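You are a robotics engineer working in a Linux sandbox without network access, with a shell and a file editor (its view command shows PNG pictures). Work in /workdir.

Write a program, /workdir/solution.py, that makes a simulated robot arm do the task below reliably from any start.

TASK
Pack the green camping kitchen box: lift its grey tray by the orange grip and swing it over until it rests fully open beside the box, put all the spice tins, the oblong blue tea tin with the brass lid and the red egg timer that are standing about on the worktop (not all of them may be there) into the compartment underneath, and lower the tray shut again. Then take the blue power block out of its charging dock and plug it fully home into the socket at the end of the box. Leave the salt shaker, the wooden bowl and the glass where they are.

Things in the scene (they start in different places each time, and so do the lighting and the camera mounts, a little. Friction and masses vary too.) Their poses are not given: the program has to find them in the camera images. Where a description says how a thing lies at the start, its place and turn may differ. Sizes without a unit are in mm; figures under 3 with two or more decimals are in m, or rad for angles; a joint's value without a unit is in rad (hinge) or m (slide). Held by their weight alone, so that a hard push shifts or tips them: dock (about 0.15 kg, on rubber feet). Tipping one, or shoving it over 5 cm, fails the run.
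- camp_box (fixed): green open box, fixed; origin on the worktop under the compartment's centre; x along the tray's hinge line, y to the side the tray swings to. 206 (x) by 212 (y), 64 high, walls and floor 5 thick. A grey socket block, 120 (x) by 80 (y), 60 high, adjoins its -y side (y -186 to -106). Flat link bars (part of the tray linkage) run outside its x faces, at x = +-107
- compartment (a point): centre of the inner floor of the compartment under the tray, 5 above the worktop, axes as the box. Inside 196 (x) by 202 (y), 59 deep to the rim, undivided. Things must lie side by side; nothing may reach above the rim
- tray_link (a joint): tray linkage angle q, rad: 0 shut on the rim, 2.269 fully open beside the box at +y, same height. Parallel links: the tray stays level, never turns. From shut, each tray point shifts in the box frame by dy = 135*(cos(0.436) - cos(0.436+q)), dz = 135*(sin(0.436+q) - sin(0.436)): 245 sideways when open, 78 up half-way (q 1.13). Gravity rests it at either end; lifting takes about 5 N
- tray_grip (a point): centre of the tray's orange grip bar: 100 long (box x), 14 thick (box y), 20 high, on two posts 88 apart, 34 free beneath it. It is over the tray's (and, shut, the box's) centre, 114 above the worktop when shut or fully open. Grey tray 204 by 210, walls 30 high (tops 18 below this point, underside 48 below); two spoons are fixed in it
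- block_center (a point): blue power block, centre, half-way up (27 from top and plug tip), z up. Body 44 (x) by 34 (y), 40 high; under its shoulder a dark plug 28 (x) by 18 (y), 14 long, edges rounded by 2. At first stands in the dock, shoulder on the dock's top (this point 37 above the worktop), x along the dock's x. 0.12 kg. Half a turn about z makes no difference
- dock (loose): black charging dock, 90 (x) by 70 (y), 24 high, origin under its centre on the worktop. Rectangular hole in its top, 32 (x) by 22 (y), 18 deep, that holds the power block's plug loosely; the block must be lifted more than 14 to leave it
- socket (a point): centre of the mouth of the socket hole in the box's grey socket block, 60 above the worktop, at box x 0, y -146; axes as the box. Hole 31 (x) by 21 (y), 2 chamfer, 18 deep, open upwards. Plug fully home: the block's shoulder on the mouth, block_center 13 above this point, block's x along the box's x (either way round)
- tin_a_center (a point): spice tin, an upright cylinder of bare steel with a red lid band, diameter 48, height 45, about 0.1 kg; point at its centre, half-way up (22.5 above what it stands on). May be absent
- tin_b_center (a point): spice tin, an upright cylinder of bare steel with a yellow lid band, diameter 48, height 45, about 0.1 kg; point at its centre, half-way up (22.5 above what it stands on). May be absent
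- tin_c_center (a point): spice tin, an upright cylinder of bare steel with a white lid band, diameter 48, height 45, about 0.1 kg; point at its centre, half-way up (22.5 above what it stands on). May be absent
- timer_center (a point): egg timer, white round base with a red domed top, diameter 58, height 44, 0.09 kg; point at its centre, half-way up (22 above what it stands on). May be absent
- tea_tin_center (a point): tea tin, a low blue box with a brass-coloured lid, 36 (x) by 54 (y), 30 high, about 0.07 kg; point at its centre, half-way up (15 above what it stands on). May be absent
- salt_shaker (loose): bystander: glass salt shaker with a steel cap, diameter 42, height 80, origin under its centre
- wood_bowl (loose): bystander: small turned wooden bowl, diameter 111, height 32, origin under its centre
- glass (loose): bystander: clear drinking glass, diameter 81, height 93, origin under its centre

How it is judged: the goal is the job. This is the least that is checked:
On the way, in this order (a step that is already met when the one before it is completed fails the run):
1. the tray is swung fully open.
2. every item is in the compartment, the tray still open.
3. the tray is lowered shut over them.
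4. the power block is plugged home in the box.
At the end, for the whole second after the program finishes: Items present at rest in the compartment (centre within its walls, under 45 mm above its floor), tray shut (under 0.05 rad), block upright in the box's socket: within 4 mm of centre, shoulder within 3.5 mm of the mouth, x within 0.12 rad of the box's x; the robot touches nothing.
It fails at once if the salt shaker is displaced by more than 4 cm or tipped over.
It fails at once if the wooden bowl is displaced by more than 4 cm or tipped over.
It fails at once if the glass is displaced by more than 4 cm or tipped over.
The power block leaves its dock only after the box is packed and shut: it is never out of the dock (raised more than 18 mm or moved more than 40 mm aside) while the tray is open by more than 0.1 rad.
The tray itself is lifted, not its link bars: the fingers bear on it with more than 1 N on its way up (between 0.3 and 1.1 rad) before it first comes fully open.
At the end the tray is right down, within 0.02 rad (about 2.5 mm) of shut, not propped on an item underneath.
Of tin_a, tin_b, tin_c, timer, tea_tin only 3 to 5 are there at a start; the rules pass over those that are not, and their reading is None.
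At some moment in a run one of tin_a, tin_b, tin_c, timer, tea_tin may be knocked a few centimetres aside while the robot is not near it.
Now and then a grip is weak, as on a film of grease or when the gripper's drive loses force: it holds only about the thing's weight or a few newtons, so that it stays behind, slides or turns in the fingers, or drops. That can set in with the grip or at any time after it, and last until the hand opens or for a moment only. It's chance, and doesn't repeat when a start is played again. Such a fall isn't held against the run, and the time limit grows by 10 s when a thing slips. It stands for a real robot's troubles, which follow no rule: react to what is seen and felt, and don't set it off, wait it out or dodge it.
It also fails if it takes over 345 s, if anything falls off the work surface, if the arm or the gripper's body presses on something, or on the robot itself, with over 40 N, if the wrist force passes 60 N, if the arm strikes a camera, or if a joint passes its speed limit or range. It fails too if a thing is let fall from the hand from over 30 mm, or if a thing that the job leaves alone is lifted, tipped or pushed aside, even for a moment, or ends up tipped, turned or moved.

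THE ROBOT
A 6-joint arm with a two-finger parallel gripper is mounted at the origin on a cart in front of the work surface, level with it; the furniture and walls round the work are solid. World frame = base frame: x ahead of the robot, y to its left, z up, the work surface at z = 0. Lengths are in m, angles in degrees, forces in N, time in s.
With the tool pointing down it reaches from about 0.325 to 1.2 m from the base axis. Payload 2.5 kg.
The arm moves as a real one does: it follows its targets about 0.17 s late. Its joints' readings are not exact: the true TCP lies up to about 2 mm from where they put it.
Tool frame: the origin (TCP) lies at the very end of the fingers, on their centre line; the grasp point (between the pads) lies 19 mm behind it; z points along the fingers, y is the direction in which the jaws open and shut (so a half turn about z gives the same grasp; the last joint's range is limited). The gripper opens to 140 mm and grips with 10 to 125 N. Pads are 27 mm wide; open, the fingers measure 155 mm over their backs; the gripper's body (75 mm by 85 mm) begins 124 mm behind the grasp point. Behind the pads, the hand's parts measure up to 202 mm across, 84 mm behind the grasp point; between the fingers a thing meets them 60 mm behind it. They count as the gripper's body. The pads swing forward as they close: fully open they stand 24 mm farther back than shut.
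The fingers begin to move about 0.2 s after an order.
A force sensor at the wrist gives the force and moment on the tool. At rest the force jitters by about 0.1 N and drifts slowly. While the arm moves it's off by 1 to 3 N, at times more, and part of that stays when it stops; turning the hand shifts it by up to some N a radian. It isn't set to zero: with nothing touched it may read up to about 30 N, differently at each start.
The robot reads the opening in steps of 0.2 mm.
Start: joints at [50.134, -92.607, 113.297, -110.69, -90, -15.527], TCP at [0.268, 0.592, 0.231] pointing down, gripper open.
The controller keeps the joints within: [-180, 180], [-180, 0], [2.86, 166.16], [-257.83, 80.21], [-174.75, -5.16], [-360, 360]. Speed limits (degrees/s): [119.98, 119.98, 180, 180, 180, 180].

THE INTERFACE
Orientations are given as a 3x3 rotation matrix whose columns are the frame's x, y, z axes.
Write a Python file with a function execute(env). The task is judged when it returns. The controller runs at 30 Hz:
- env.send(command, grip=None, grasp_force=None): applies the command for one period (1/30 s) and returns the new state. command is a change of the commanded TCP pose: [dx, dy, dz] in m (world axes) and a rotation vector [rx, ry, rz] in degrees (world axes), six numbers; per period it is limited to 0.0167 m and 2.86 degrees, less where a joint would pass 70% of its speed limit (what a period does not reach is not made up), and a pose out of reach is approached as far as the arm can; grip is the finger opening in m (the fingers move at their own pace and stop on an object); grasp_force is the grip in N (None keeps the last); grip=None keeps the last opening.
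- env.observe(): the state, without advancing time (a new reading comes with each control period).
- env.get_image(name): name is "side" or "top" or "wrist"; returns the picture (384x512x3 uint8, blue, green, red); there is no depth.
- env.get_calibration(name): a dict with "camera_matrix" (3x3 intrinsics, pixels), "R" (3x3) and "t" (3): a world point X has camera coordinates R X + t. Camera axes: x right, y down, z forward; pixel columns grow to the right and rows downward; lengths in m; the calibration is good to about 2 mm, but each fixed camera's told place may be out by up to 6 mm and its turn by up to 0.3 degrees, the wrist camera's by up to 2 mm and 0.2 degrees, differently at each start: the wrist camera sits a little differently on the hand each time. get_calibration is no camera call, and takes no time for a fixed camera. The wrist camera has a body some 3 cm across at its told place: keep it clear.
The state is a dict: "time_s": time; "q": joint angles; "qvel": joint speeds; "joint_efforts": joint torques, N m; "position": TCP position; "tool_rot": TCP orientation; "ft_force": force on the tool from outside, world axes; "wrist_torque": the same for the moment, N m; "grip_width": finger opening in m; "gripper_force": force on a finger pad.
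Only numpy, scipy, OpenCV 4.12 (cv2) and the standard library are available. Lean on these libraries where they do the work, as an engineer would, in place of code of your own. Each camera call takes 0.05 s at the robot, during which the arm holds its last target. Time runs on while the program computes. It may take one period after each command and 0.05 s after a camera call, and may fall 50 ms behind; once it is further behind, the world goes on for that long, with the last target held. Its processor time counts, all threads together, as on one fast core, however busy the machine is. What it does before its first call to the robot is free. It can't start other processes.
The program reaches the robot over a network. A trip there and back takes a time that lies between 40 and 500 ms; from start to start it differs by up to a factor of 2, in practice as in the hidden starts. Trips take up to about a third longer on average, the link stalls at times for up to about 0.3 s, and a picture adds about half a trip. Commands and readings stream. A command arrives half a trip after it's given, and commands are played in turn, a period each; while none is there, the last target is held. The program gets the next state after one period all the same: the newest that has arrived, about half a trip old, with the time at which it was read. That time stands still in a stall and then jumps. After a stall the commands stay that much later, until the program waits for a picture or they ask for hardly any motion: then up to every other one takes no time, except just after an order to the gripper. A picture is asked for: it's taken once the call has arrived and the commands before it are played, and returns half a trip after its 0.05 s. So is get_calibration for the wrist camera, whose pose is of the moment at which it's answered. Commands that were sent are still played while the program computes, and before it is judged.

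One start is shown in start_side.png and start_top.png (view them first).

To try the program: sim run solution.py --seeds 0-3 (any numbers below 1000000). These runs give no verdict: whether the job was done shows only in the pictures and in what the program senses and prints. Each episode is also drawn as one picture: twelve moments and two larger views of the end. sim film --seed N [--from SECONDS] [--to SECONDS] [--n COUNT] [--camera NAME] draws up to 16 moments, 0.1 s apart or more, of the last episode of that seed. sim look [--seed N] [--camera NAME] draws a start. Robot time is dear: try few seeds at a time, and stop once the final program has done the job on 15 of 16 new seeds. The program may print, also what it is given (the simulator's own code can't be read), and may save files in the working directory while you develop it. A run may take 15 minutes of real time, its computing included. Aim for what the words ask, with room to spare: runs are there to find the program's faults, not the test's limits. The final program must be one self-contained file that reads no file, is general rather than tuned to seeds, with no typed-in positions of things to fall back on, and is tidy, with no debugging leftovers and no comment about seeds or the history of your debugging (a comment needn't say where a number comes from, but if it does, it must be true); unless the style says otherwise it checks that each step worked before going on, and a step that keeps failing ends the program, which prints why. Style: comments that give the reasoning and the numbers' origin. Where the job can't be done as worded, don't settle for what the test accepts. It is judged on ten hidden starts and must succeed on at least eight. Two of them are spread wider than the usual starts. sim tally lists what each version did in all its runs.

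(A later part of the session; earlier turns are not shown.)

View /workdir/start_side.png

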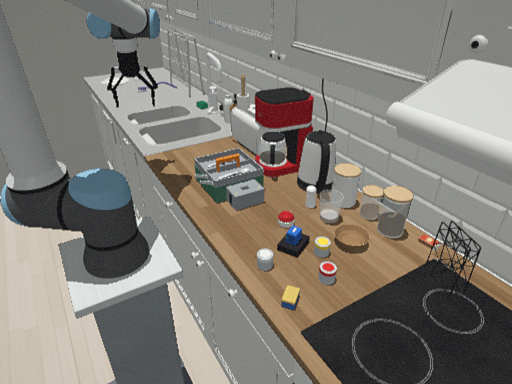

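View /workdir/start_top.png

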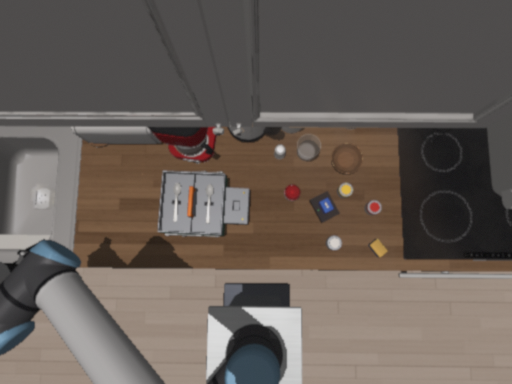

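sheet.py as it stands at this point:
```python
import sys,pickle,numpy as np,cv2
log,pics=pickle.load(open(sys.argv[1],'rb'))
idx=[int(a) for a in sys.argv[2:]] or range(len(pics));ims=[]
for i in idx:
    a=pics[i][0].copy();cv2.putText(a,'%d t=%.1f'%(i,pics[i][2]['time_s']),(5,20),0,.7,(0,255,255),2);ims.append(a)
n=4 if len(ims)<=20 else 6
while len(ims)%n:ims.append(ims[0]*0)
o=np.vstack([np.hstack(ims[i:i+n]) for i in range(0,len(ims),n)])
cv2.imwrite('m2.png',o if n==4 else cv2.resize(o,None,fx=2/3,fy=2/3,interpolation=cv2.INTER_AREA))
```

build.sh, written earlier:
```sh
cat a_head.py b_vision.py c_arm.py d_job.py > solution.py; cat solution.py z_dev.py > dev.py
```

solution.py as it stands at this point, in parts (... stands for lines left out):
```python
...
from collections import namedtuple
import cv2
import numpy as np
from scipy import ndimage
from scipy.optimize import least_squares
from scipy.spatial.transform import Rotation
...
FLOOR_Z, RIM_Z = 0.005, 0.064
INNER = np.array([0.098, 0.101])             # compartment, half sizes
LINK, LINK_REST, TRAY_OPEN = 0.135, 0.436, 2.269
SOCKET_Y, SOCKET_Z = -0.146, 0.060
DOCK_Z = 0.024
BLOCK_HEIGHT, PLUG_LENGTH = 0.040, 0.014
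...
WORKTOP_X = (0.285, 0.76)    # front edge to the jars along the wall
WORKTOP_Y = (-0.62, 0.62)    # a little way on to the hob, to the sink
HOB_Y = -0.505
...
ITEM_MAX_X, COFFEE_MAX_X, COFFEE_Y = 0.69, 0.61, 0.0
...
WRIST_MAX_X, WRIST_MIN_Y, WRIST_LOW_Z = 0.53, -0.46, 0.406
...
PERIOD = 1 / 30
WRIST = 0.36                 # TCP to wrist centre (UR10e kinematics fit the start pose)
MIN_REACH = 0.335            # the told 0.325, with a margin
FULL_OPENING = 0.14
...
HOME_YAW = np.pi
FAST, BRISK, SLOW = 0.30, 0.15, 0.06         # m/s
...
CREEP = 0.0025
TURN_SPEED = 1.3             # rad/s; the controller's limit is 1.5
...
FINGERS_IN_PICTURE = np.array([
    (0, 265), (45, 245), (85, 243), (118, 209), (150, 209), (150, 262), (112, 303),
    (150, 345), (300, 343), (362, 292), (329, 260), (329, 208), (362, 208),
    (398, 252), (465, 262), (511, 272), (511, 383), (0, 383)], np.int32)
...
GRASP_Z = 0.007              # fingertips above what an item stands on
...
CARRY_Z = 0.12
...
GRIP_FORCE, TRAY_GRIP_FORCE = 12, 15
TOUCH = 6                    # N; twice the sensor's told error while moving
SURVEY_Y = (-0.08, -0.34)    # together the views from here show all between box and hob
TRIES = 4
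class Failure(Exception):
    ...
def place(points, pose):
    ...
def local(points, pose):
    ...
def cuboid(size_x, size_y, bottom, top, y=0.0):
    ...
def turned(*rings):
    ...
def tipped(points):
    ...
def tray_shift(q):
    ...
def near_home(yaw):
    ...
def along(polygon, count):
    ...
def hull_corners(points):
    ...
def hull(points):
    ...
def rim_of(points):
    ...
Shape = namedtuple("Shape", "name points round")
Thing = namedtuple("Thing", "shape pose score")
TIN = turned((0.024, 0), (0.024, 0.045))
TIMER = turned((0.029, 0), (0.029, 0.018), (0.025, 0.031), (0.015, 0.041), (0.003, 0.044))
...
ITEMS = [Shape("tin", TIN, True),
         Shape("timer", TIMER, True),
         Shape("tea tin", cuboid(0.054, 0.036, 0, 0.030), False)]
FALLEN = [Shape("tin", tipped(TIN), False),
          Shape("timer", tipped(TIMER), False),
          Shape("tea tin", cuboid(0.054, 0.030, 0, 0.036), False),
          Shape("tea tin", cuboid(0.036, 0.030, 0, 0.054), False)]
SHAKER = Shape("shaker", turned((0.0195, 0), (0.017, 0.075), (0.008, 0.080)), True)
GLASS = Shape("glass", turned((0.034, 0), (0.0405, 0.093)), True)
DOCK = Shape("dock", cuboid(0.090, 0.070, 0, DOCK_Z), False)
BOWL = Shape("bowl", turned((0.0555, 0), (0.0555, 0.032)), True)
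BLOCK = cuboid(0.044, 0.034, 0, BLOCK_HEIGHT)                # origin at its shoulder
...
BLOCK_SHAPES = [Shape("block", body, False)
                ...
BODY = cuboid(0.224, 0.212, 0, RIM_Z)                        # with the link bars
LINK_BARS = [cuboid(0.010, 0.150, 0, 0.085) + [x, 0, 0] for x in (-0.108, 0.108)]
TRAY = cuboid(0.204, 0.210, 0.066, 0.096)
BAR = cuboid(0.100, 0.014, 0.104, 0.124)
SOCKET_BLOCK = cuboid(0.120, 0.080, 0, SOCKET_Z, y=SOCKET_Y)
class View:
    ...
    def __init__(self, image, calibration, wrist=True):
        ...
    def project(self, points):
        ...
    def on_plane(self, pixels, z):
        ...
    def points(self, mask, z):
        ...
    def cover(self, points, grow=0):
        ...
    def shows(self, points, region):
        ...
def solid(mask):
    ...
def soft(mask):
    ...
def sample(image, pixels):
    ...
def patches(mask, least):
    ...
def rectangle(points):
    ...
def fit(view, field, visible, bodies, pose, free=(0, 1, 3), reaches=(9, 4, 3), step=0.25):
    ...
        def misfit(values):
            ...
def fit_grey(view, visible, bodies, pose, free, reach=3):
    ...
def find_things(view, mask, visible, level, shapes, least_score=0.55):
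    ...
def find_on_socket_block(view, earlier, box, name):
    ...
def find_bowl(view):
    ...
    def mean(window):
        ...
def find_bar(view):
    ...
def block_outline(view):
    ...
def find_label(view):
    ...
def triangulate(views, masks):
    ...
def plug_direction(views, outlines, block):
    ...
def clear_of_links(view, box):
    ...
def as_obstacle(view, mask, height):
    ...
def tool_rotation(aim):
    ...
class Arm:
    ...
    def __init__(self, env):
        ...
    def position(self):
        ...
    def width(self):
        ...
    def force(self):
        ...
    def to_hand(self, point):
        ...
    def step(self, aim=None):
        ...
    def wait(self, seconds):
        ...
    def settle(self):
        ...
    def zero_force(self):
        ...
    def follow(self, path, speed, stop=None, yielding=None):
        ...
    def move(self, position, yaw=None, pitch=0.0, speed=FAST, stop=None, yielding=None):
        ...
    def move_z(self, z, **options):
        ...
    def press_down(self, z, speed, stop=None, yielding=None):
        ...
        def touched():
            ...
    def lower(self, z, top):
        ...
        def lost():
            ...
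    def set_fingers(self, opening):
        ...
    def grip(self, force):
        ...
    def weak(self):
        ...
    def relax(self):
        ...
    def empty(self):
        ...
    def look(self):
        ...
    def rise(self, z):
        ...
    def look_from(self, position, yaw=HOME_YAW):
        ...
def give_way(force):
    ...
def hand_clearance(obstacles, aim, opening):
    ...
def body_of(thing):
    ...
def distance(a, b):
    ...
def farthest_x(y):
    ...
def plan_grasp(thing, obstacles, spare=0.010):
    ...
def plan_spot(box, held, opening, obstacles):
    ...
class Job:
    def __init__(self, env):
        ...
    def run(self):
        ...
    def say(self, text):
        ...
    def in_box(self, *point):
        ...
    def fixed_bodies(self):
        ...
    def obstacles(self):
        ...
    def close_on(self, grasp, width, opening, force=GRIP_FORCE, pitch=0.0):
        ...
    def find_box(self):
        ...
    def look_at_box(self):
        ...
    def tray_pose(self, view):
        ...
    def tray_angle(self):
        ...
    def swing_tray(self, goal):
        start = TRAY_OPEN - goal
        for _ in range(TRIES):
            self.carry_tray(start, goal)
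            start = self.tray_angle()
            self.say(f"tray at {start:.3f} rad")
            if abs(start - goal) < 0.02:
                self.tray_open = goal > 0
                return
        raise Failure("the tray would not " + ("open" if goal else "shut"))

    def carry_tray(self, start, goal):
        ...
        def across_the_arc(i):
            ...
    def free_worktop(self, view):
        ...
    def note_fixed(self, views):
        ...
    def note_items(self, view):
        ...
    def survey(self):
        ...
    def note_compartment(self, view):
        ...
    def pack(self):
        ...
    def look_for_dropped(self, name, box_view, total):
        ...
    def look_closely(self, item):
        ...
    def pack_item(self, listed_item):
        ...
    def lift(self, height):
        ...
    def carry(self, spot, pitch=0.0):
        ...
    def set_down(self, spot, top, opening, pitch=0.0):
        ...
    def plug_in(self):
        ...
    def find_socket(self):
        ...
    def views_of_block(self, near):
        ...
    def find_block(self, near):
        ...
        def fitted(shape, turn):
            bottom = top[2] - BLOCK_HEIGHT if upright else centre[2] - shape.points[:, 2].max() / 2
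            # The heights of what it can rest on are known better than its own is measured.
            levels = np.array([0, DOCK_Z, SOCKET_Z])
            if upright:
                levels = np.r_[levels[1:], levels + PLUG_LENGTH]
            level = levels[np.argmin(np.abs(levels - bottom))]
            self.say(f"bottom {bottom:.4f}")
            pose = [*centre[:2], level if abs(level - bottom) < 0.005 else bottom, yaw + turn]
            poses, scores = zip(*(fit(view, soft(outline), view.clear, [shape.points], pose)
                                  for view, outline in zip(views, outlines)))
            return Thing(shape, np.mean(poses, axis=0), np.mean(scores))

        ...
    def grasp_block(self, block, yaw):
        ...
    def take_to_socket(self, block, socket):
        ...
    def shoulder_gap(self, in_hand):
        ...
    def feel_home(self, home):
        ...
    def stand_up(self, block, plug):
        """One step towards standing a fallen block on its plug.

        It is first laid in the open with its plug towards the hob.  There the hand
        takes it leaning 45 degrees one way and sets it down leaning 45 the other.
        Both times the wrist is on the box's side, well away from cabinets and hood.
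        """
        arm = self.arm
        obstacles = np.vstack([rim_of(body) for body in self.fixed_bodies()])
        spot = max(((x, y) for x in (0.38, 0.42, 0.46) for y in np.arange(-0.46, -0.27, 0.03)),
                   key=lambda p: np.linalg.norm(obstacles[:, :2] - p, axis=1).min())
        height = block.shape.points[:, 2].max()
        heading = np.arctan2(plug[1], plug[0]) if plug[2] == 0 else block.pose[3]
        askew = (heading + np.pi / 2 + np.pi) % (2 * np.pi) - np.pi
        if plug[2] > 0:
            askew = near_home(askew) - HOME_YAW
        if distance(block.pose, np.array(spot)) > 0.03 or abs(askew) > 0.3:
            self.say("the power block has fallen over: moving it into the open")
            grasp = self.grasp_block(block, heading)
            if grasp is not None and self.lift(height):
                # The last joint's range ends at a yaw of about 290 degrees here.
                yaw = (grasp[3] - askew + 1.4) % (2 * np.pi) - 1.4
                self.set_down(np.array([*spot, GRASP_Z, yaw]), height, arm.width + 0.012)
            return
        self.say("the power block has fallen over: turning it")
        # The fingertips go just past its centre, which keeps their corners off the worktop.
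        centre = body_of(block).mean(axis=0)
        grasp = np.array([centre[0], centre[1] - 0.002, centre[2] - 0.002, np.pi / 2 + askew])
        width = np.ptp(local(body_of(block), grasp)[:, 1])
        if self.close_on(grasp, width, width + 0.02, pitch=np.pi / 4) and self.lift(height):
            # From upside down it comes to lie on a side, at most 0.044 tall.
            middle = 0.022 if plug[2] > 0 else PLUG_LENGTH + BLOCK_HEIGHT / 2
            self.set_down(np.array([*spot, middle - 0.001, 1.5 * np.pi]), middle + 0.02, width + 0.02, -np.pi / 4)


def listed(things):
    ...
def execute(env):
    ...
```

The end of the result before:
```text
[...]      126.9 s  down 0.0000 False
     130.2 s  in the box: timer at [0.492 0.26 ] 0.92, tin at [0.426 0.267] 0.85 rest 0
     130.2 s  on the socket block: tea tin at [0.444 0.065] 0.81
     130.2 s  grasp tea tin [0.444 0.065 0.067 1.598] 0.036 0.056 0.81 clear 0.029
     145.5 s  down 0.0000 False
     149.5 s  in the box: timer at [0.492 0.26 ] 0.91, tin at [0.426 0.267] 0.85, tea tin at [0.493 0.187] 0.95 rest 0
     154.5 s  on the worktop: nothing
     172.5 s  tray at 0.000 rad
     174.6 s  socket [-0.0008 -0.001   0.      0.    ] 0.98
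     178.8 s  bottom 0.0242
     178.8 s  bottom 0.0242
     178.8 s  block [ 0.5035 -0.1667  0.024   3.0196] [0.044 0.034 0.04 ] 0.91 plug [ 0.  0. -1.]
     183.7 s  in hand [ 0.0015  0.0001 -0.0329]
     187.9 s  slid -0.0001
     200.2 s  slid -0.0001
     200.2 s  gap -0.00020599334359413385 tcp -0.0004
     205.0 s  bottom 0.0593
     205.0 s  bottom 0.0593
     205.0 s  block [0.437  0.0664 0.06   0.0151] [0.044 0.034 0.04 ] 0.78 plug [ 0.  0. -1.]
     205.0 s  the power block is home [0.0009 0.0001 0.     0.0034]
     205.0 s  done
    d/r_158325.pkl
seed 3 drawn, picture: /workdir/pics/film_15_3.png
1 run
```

```bash
cd /workdir; python3 sheet.py d/r_232392.pkl; sim film --seed 11 --from 62 --to 84 --n 12
```

View /workdir/m2.png

```text
picture: /workdir/pics/part_0_11.png
```

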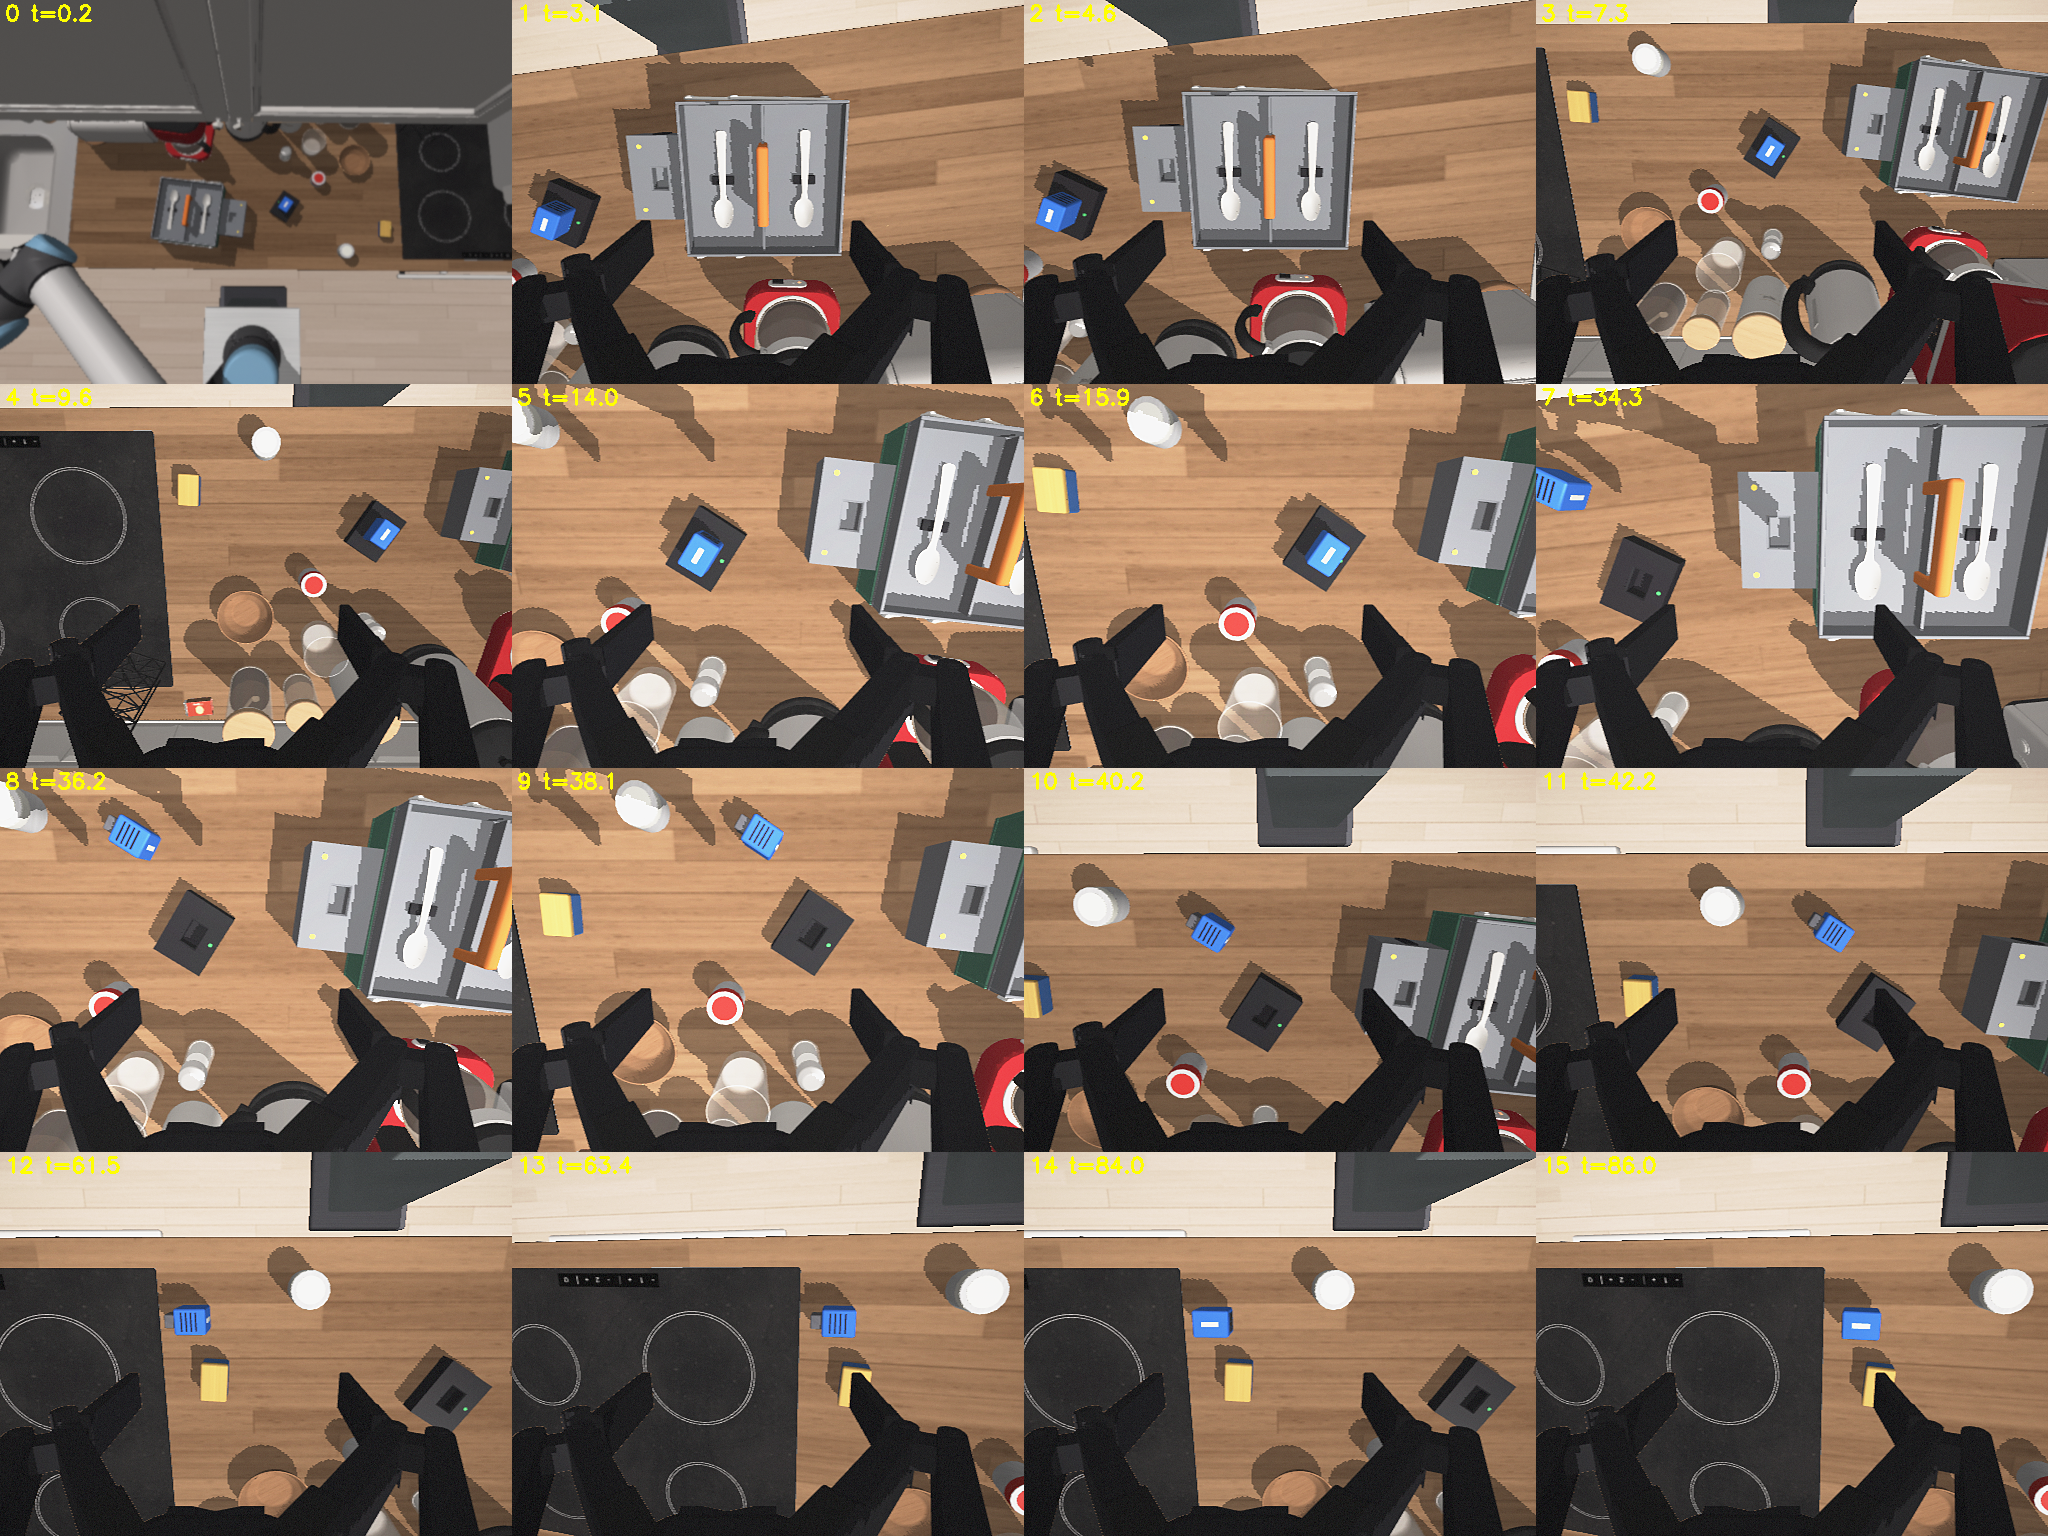

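```bash
cd /workdir; python3 - <<'E'
d=open('d_job.py').read()
d=d.replace('''        spot = max(((x, y) for x in (0.38, 0.42, 0.46) for y in np.arange(-0.46, -0.27, 0.03)),
                   key=lambda p: np.linalg.norm(obstacles[:, :2] - p, axis=1).min())
''','''        spots = [np.array([x, y]) for x in (0.38, 0.42, 0.46) for y in np.arange(-0.44, -0.27, 0.04)]
        spot = max(spots, key=lambda p: min(np.linalg.norm(obstacles[:, :2] - p, axis=1).min(), 0.13)
                   - 0.01 * distance(p, block.pose))
''').replace("distance(block.pose, np.array(spot))","distance(block.pose, spot)")
d=d.replace('''            self.say(f"bottom {bottom:.4f}")
            pose = [*centre[:2], level if abs(level - bottom) < 0.005 else bottom, yaw + turn]
''','''            rests = abs(level - bottom) < (0.005 if upright else 0.011)
            pose = [*centre[:2], level if rests else bottom, yaw + turn]
''')
d=d.replace("abs(start - goal) < 0.02","abs(start - goal) < 0.01")
open('d_job.py','w').write(d)
E
sh build.sh
cat > z_inj3.py <<'E'

# ---- staged: clearance under cabinets and hood, then a socket that is misjudged ----
_fs = Job.find_socket
Job.find_socket = lambda self: _fs(self) + [0.0065, 0, 0, 0]
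def _run(self):
    self.find_box(); self.survey(); self.items = []
    a = self.arm
    a.opening = 0.03
    for p in ([0.645, 0.045], [0.66, -0.46], [0.56, -0.53]):
        a.move([0.52, p[1], 0.15]); a.move([*p, 0.12]); a.move_z(0.057); a.move_z(0.03, speed=SLOW); a.settle()
        for z in (0.04, 0.046, 0.05, 0.055, 0.06, 0.07):
            a.move_z(z, speed=0.02); a.settle()
            print(p, z, np.round(a.position - a.aim[:3], 4), np.round(a.state["joint_efforts"], 1), np.round(a.state['q']))
        a.rise(0.12); a.move([0.52, p[1], 0.15])
    socket = self.find_socket()
    block, plug = self.find_block(self.fixed["dock"].pose)
    self.take_to_socket(block, socket)
    self.find_block(socket)
Job.run = _run
E
cat solution.py z_inj3.py z_dev.py > inj3.py; sim run inj3.py --seeds 3 &
for s in $(seq 100 123); do sim look --seed $s --camera top >/dev/null; done; wait
cat > t5.py <<'E'
from solution import *
import pickle
c=pickle.load(open('d/p0.pkl','rb'))['top'][1]
ims=[]
for s in list(range(2,14))+list(range(100,124)):
    im=cv2.imread(f'pics/look_{s}.png');b=find_bar(View(im,c,False));print(s,None if b is None else b.round(3),end=' ')
    if s>=100:ims.append(cv2.resize(im[110:280,100:420],None,fx=1.5,fy=1.5))
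cv2.imwrite('m.png',np.vstack([np.hstack(ims[i:i+4]) for i in range(0,24,4)]))
E
python3 t5.py
```

View /workdir/m.png

```text
seed 3: ran (97.65 s, 4.38 s of it while the program computed)
  peaks (forces smoothed over 0.04 s; joint_speed as a share of its limit): {'wrist_N': 17.78, 'joint_speed': 0.6}
  printed:
       4.6 s  box at [0.435 0.213], turned 0.7 deg 0.63
      11.1 s  to keep clear of: dock at [ 0.505 -0.166] 0.97, shaker at [ 0.649 -0.055] 0.93, glass at [ 0.699 -0.195] 0.96, bowl at [ 0.689 -0.348] 0.04
      11.1 s  on the worktop: timer at [ 0.454 -0.064] 0.93, tin at [ 0.596 -0.236] 0.99, tea tin at [ 0.473 -0.299] 0.85
    [0.645, 0.045] 0.04 [ 0.     -0.     -0.0005] [ -0.1 -48.5 -35.7  -4.3  -0.   -0. ] [ -12.  -82.  125. -133.  -90. -192.]
    [0.645, 0.045] 0.046 [ 0.0001 -0.     -0.0004] [ -0.  -48.1 -36.1  -4.3  -0.    0. ] [ -12.  -83.  125. -132.  -90. -192.]
    [0.645, 0.045] 0.05 [ 0. -0. -0.] [  0.1 -45.5 -36.2  -4.4   0.   -0. ] [ -12.  -84.  127. -136.  -89. -192.]
    [0.645, 0.045] 0.055 [ 0. -0. -0.] [  0.  -41.8 -35.8  -4.5   0.1  -0. ] [ -13.  -86.  130. -142.  -88. -193.]
    [0.645, 0.045] 0.06 [-0.      0.     -0.0001] [  0.  -38.3 -35.1  -4.6   0.1   0. ] [ -13.  -88.  133. -148.  -87. -193.]
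    [0.645, 0.045] 0.07 [ 0.     -0.     -0.0005] [ -0.  -33.5 -34.2  -4.7   0.2   0. ] [ -14.  -90.  137. -155.  -86. -193.]
    [0.66, -0.46] 0.04 [ 0.0001 -0.     -0.0004] [ -0.  -72.  -37.9  -4.2  -0.    0. ] [ -47.  -69.  108. -128.  -90. -227.]
    [0.66, -0.46] 0.046 [ 0.0001 -0.0001 -0.0003] [ -0.  -71.8 -38.2  -4.2   0.    0. ] [ -47.  -70.  107. -128.  -90. -227.]
    [0.66, -0.46] 0.05 [-0.     -0.     -0.0001] [  0.2 -69.4 -38.3  -4.3   0.    0. ] [ -49.  -71.  110. -131.  -87. -229.]
    [0.66, -0.46] 0.055 [-0.      0.     -0.0001] [  0.3 -66.1 -37.8  -4.4   0.2   0. ] [ -51.  -73.  113. -136.  -83. -230.]
    [0.66, -0.46] 0.06 [-0.     -0.     -0.0001] [  0.4 -63.2 -37.1  -4.5   0.4   0. ] [ -53.  -74.  116. -141.  -79. -232.]
    [0.66, -0.46] 0.07 [ 0.     -0.     -0.0004] [  0.2 -59.2 -35.9  -4.6   0.6   0. ] [ -55.  -76.  119. -146.  -73. -233.]
    [0.56, -0.53] 0.04 [ 0.     -0.0001 -0.0002] [ -0.  -67.4 -37.4  -4.3   0.   -0. ] [ -56.  -72.  111. -130.  -90. -236.]
    [0.56, -0.53] 0.046 [ 0.0001 -0.0001 -0.0003] [ -0.1 -66.9 -37.7  -4.2  -0.    0. ] [ -56.  -72.  111. -129.  -90. -236.]
    [0.56, -0.53] 0.05 [ 0. -0.  0.] [ -0.1 -65.5 -37.8  -4.3  -0.1  -0. ] [ -56.  -73.  113. -132.  -90. -236.]
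    [0.56, -0.53] 0.055 [ 0. -0. -0.] [ -0.1 -63.2 -37.6  -4.4  -0.1  -0. ] [ -56.  -74.  115. -136.  -91. -236.]
    [0.56, -0.53] 0.06 [ 0.  0. -0.] [ -0.1 -61.2 -37.3  -4.5  -0.1   0. ] [ -56.  -76.  117. -139.  -92. -236.]
    [0.56, -0.53] 0.07 [ 0.0001 -0.     -0.0006] [ -0.2 -57.7 -36.7  -4.6  -0.1  -0. ] [ -55.  -77.  119. -144.  -92. -236.]
      50.8 s  socket [-0.0008 -0.0008  0.      0.    ] 0.97
      54.8 s  block [ 0.5035 -0.1667  0.024   3.0195] [0.044 0.034 0.04 ] 0.91 plug [ 0.  0. -1.]
      59.7 s  in hand [ 0.0015  0.0001 -0.0329]
      63.8 s  slid -0.0000
      71.0 s  slid -0.0001
      71.0 s  gap 0.013732407265338753 tcp 0.0135
      71.0 s  the plug caught on the socket's mouth
      72.3 s  slid 0.0000
      75.9 s  slid -0.0001
      75.9 s  gap 0.013747481011335244 tcp 0.0135
      75.9 s  the plug caught on the socket's mouth
      77.1 s  slid -0.0000
      80.9 s  slid -0.0001
      80.9 s  gap 0.013690243833376387 tcp 0.0135
      80.9 s  the plug caught on the socket's mouth
      82.1 s  slid -0.0000
      86.2 s  slid -0.0002
      86.2 s  gap 0.013859315804926109 tcp 0.0135
      86.2 s  the plug caught on the socket's mouth
      87.6 s  slid 0.0001
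      91.3 s  slid -0.0001
      91.3 s  gap 0.01378964120799206 tcp 0.0135
      91.3 s  the plug caught on the socket's mouth
      96.2 s  block [0.4377 0.0668 0.06   0.0241] [0.044 0.034 0.04 ] 0.77 plug [ 0.  0. -1.]
      96.2 s  done
    d/r_158325.pkl
seed 3 drawn, picture: /workdir/pics/film_17_3.png
1 run
2 [ 0.449  0.208  0.    -0.057] 3 [ 0.451  0.216  0.    -0.012] 4 [ 0.481  0.247  0.    -0.073] 5 [ 0.467  0.14   0.    -0.061] 6 [ 0.522  0.237  0.    -0.051] 7 [ 0.527  0.234  0.    -0.045] 8 [0.513 0.128 0.    0.089] 9 [0.512 0.127 0.    0.018] 10 [ 0.504  0.231  0.    -0.057] 11 [ 0.457  0.224  0.    -0.13 ] 12 [ 0.473  0.239  0.    -0.118] 13 [ 0.519  0.158  0.    -0.04 ] 
[ WARN:0@1.528] global loadsave.cpp:275 findDecoder imread_('pics/look_100.png'): can't open/read file: check file path/integrity
Traceback (most recent call last):
  File "/workdir/t5.py", line 6, in <module>
    im=cv2.imread(f'pics/look_{s}.png');b=find_bar(View(im,c,False));print(s,None if b is None else b.round(3),end=' ')
                                                   ~~~~^^^^^^^^^^^^
  File "/workdir/solution.py", line 187, in __init__
    self.bgr = cv2.GaussianBlur(image.astype(np.float32), (0, 0), 0.7)
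                                ^^^^^^^^^^^^
AttributeError: 'NoneType' object has no attribute 'astype'
```

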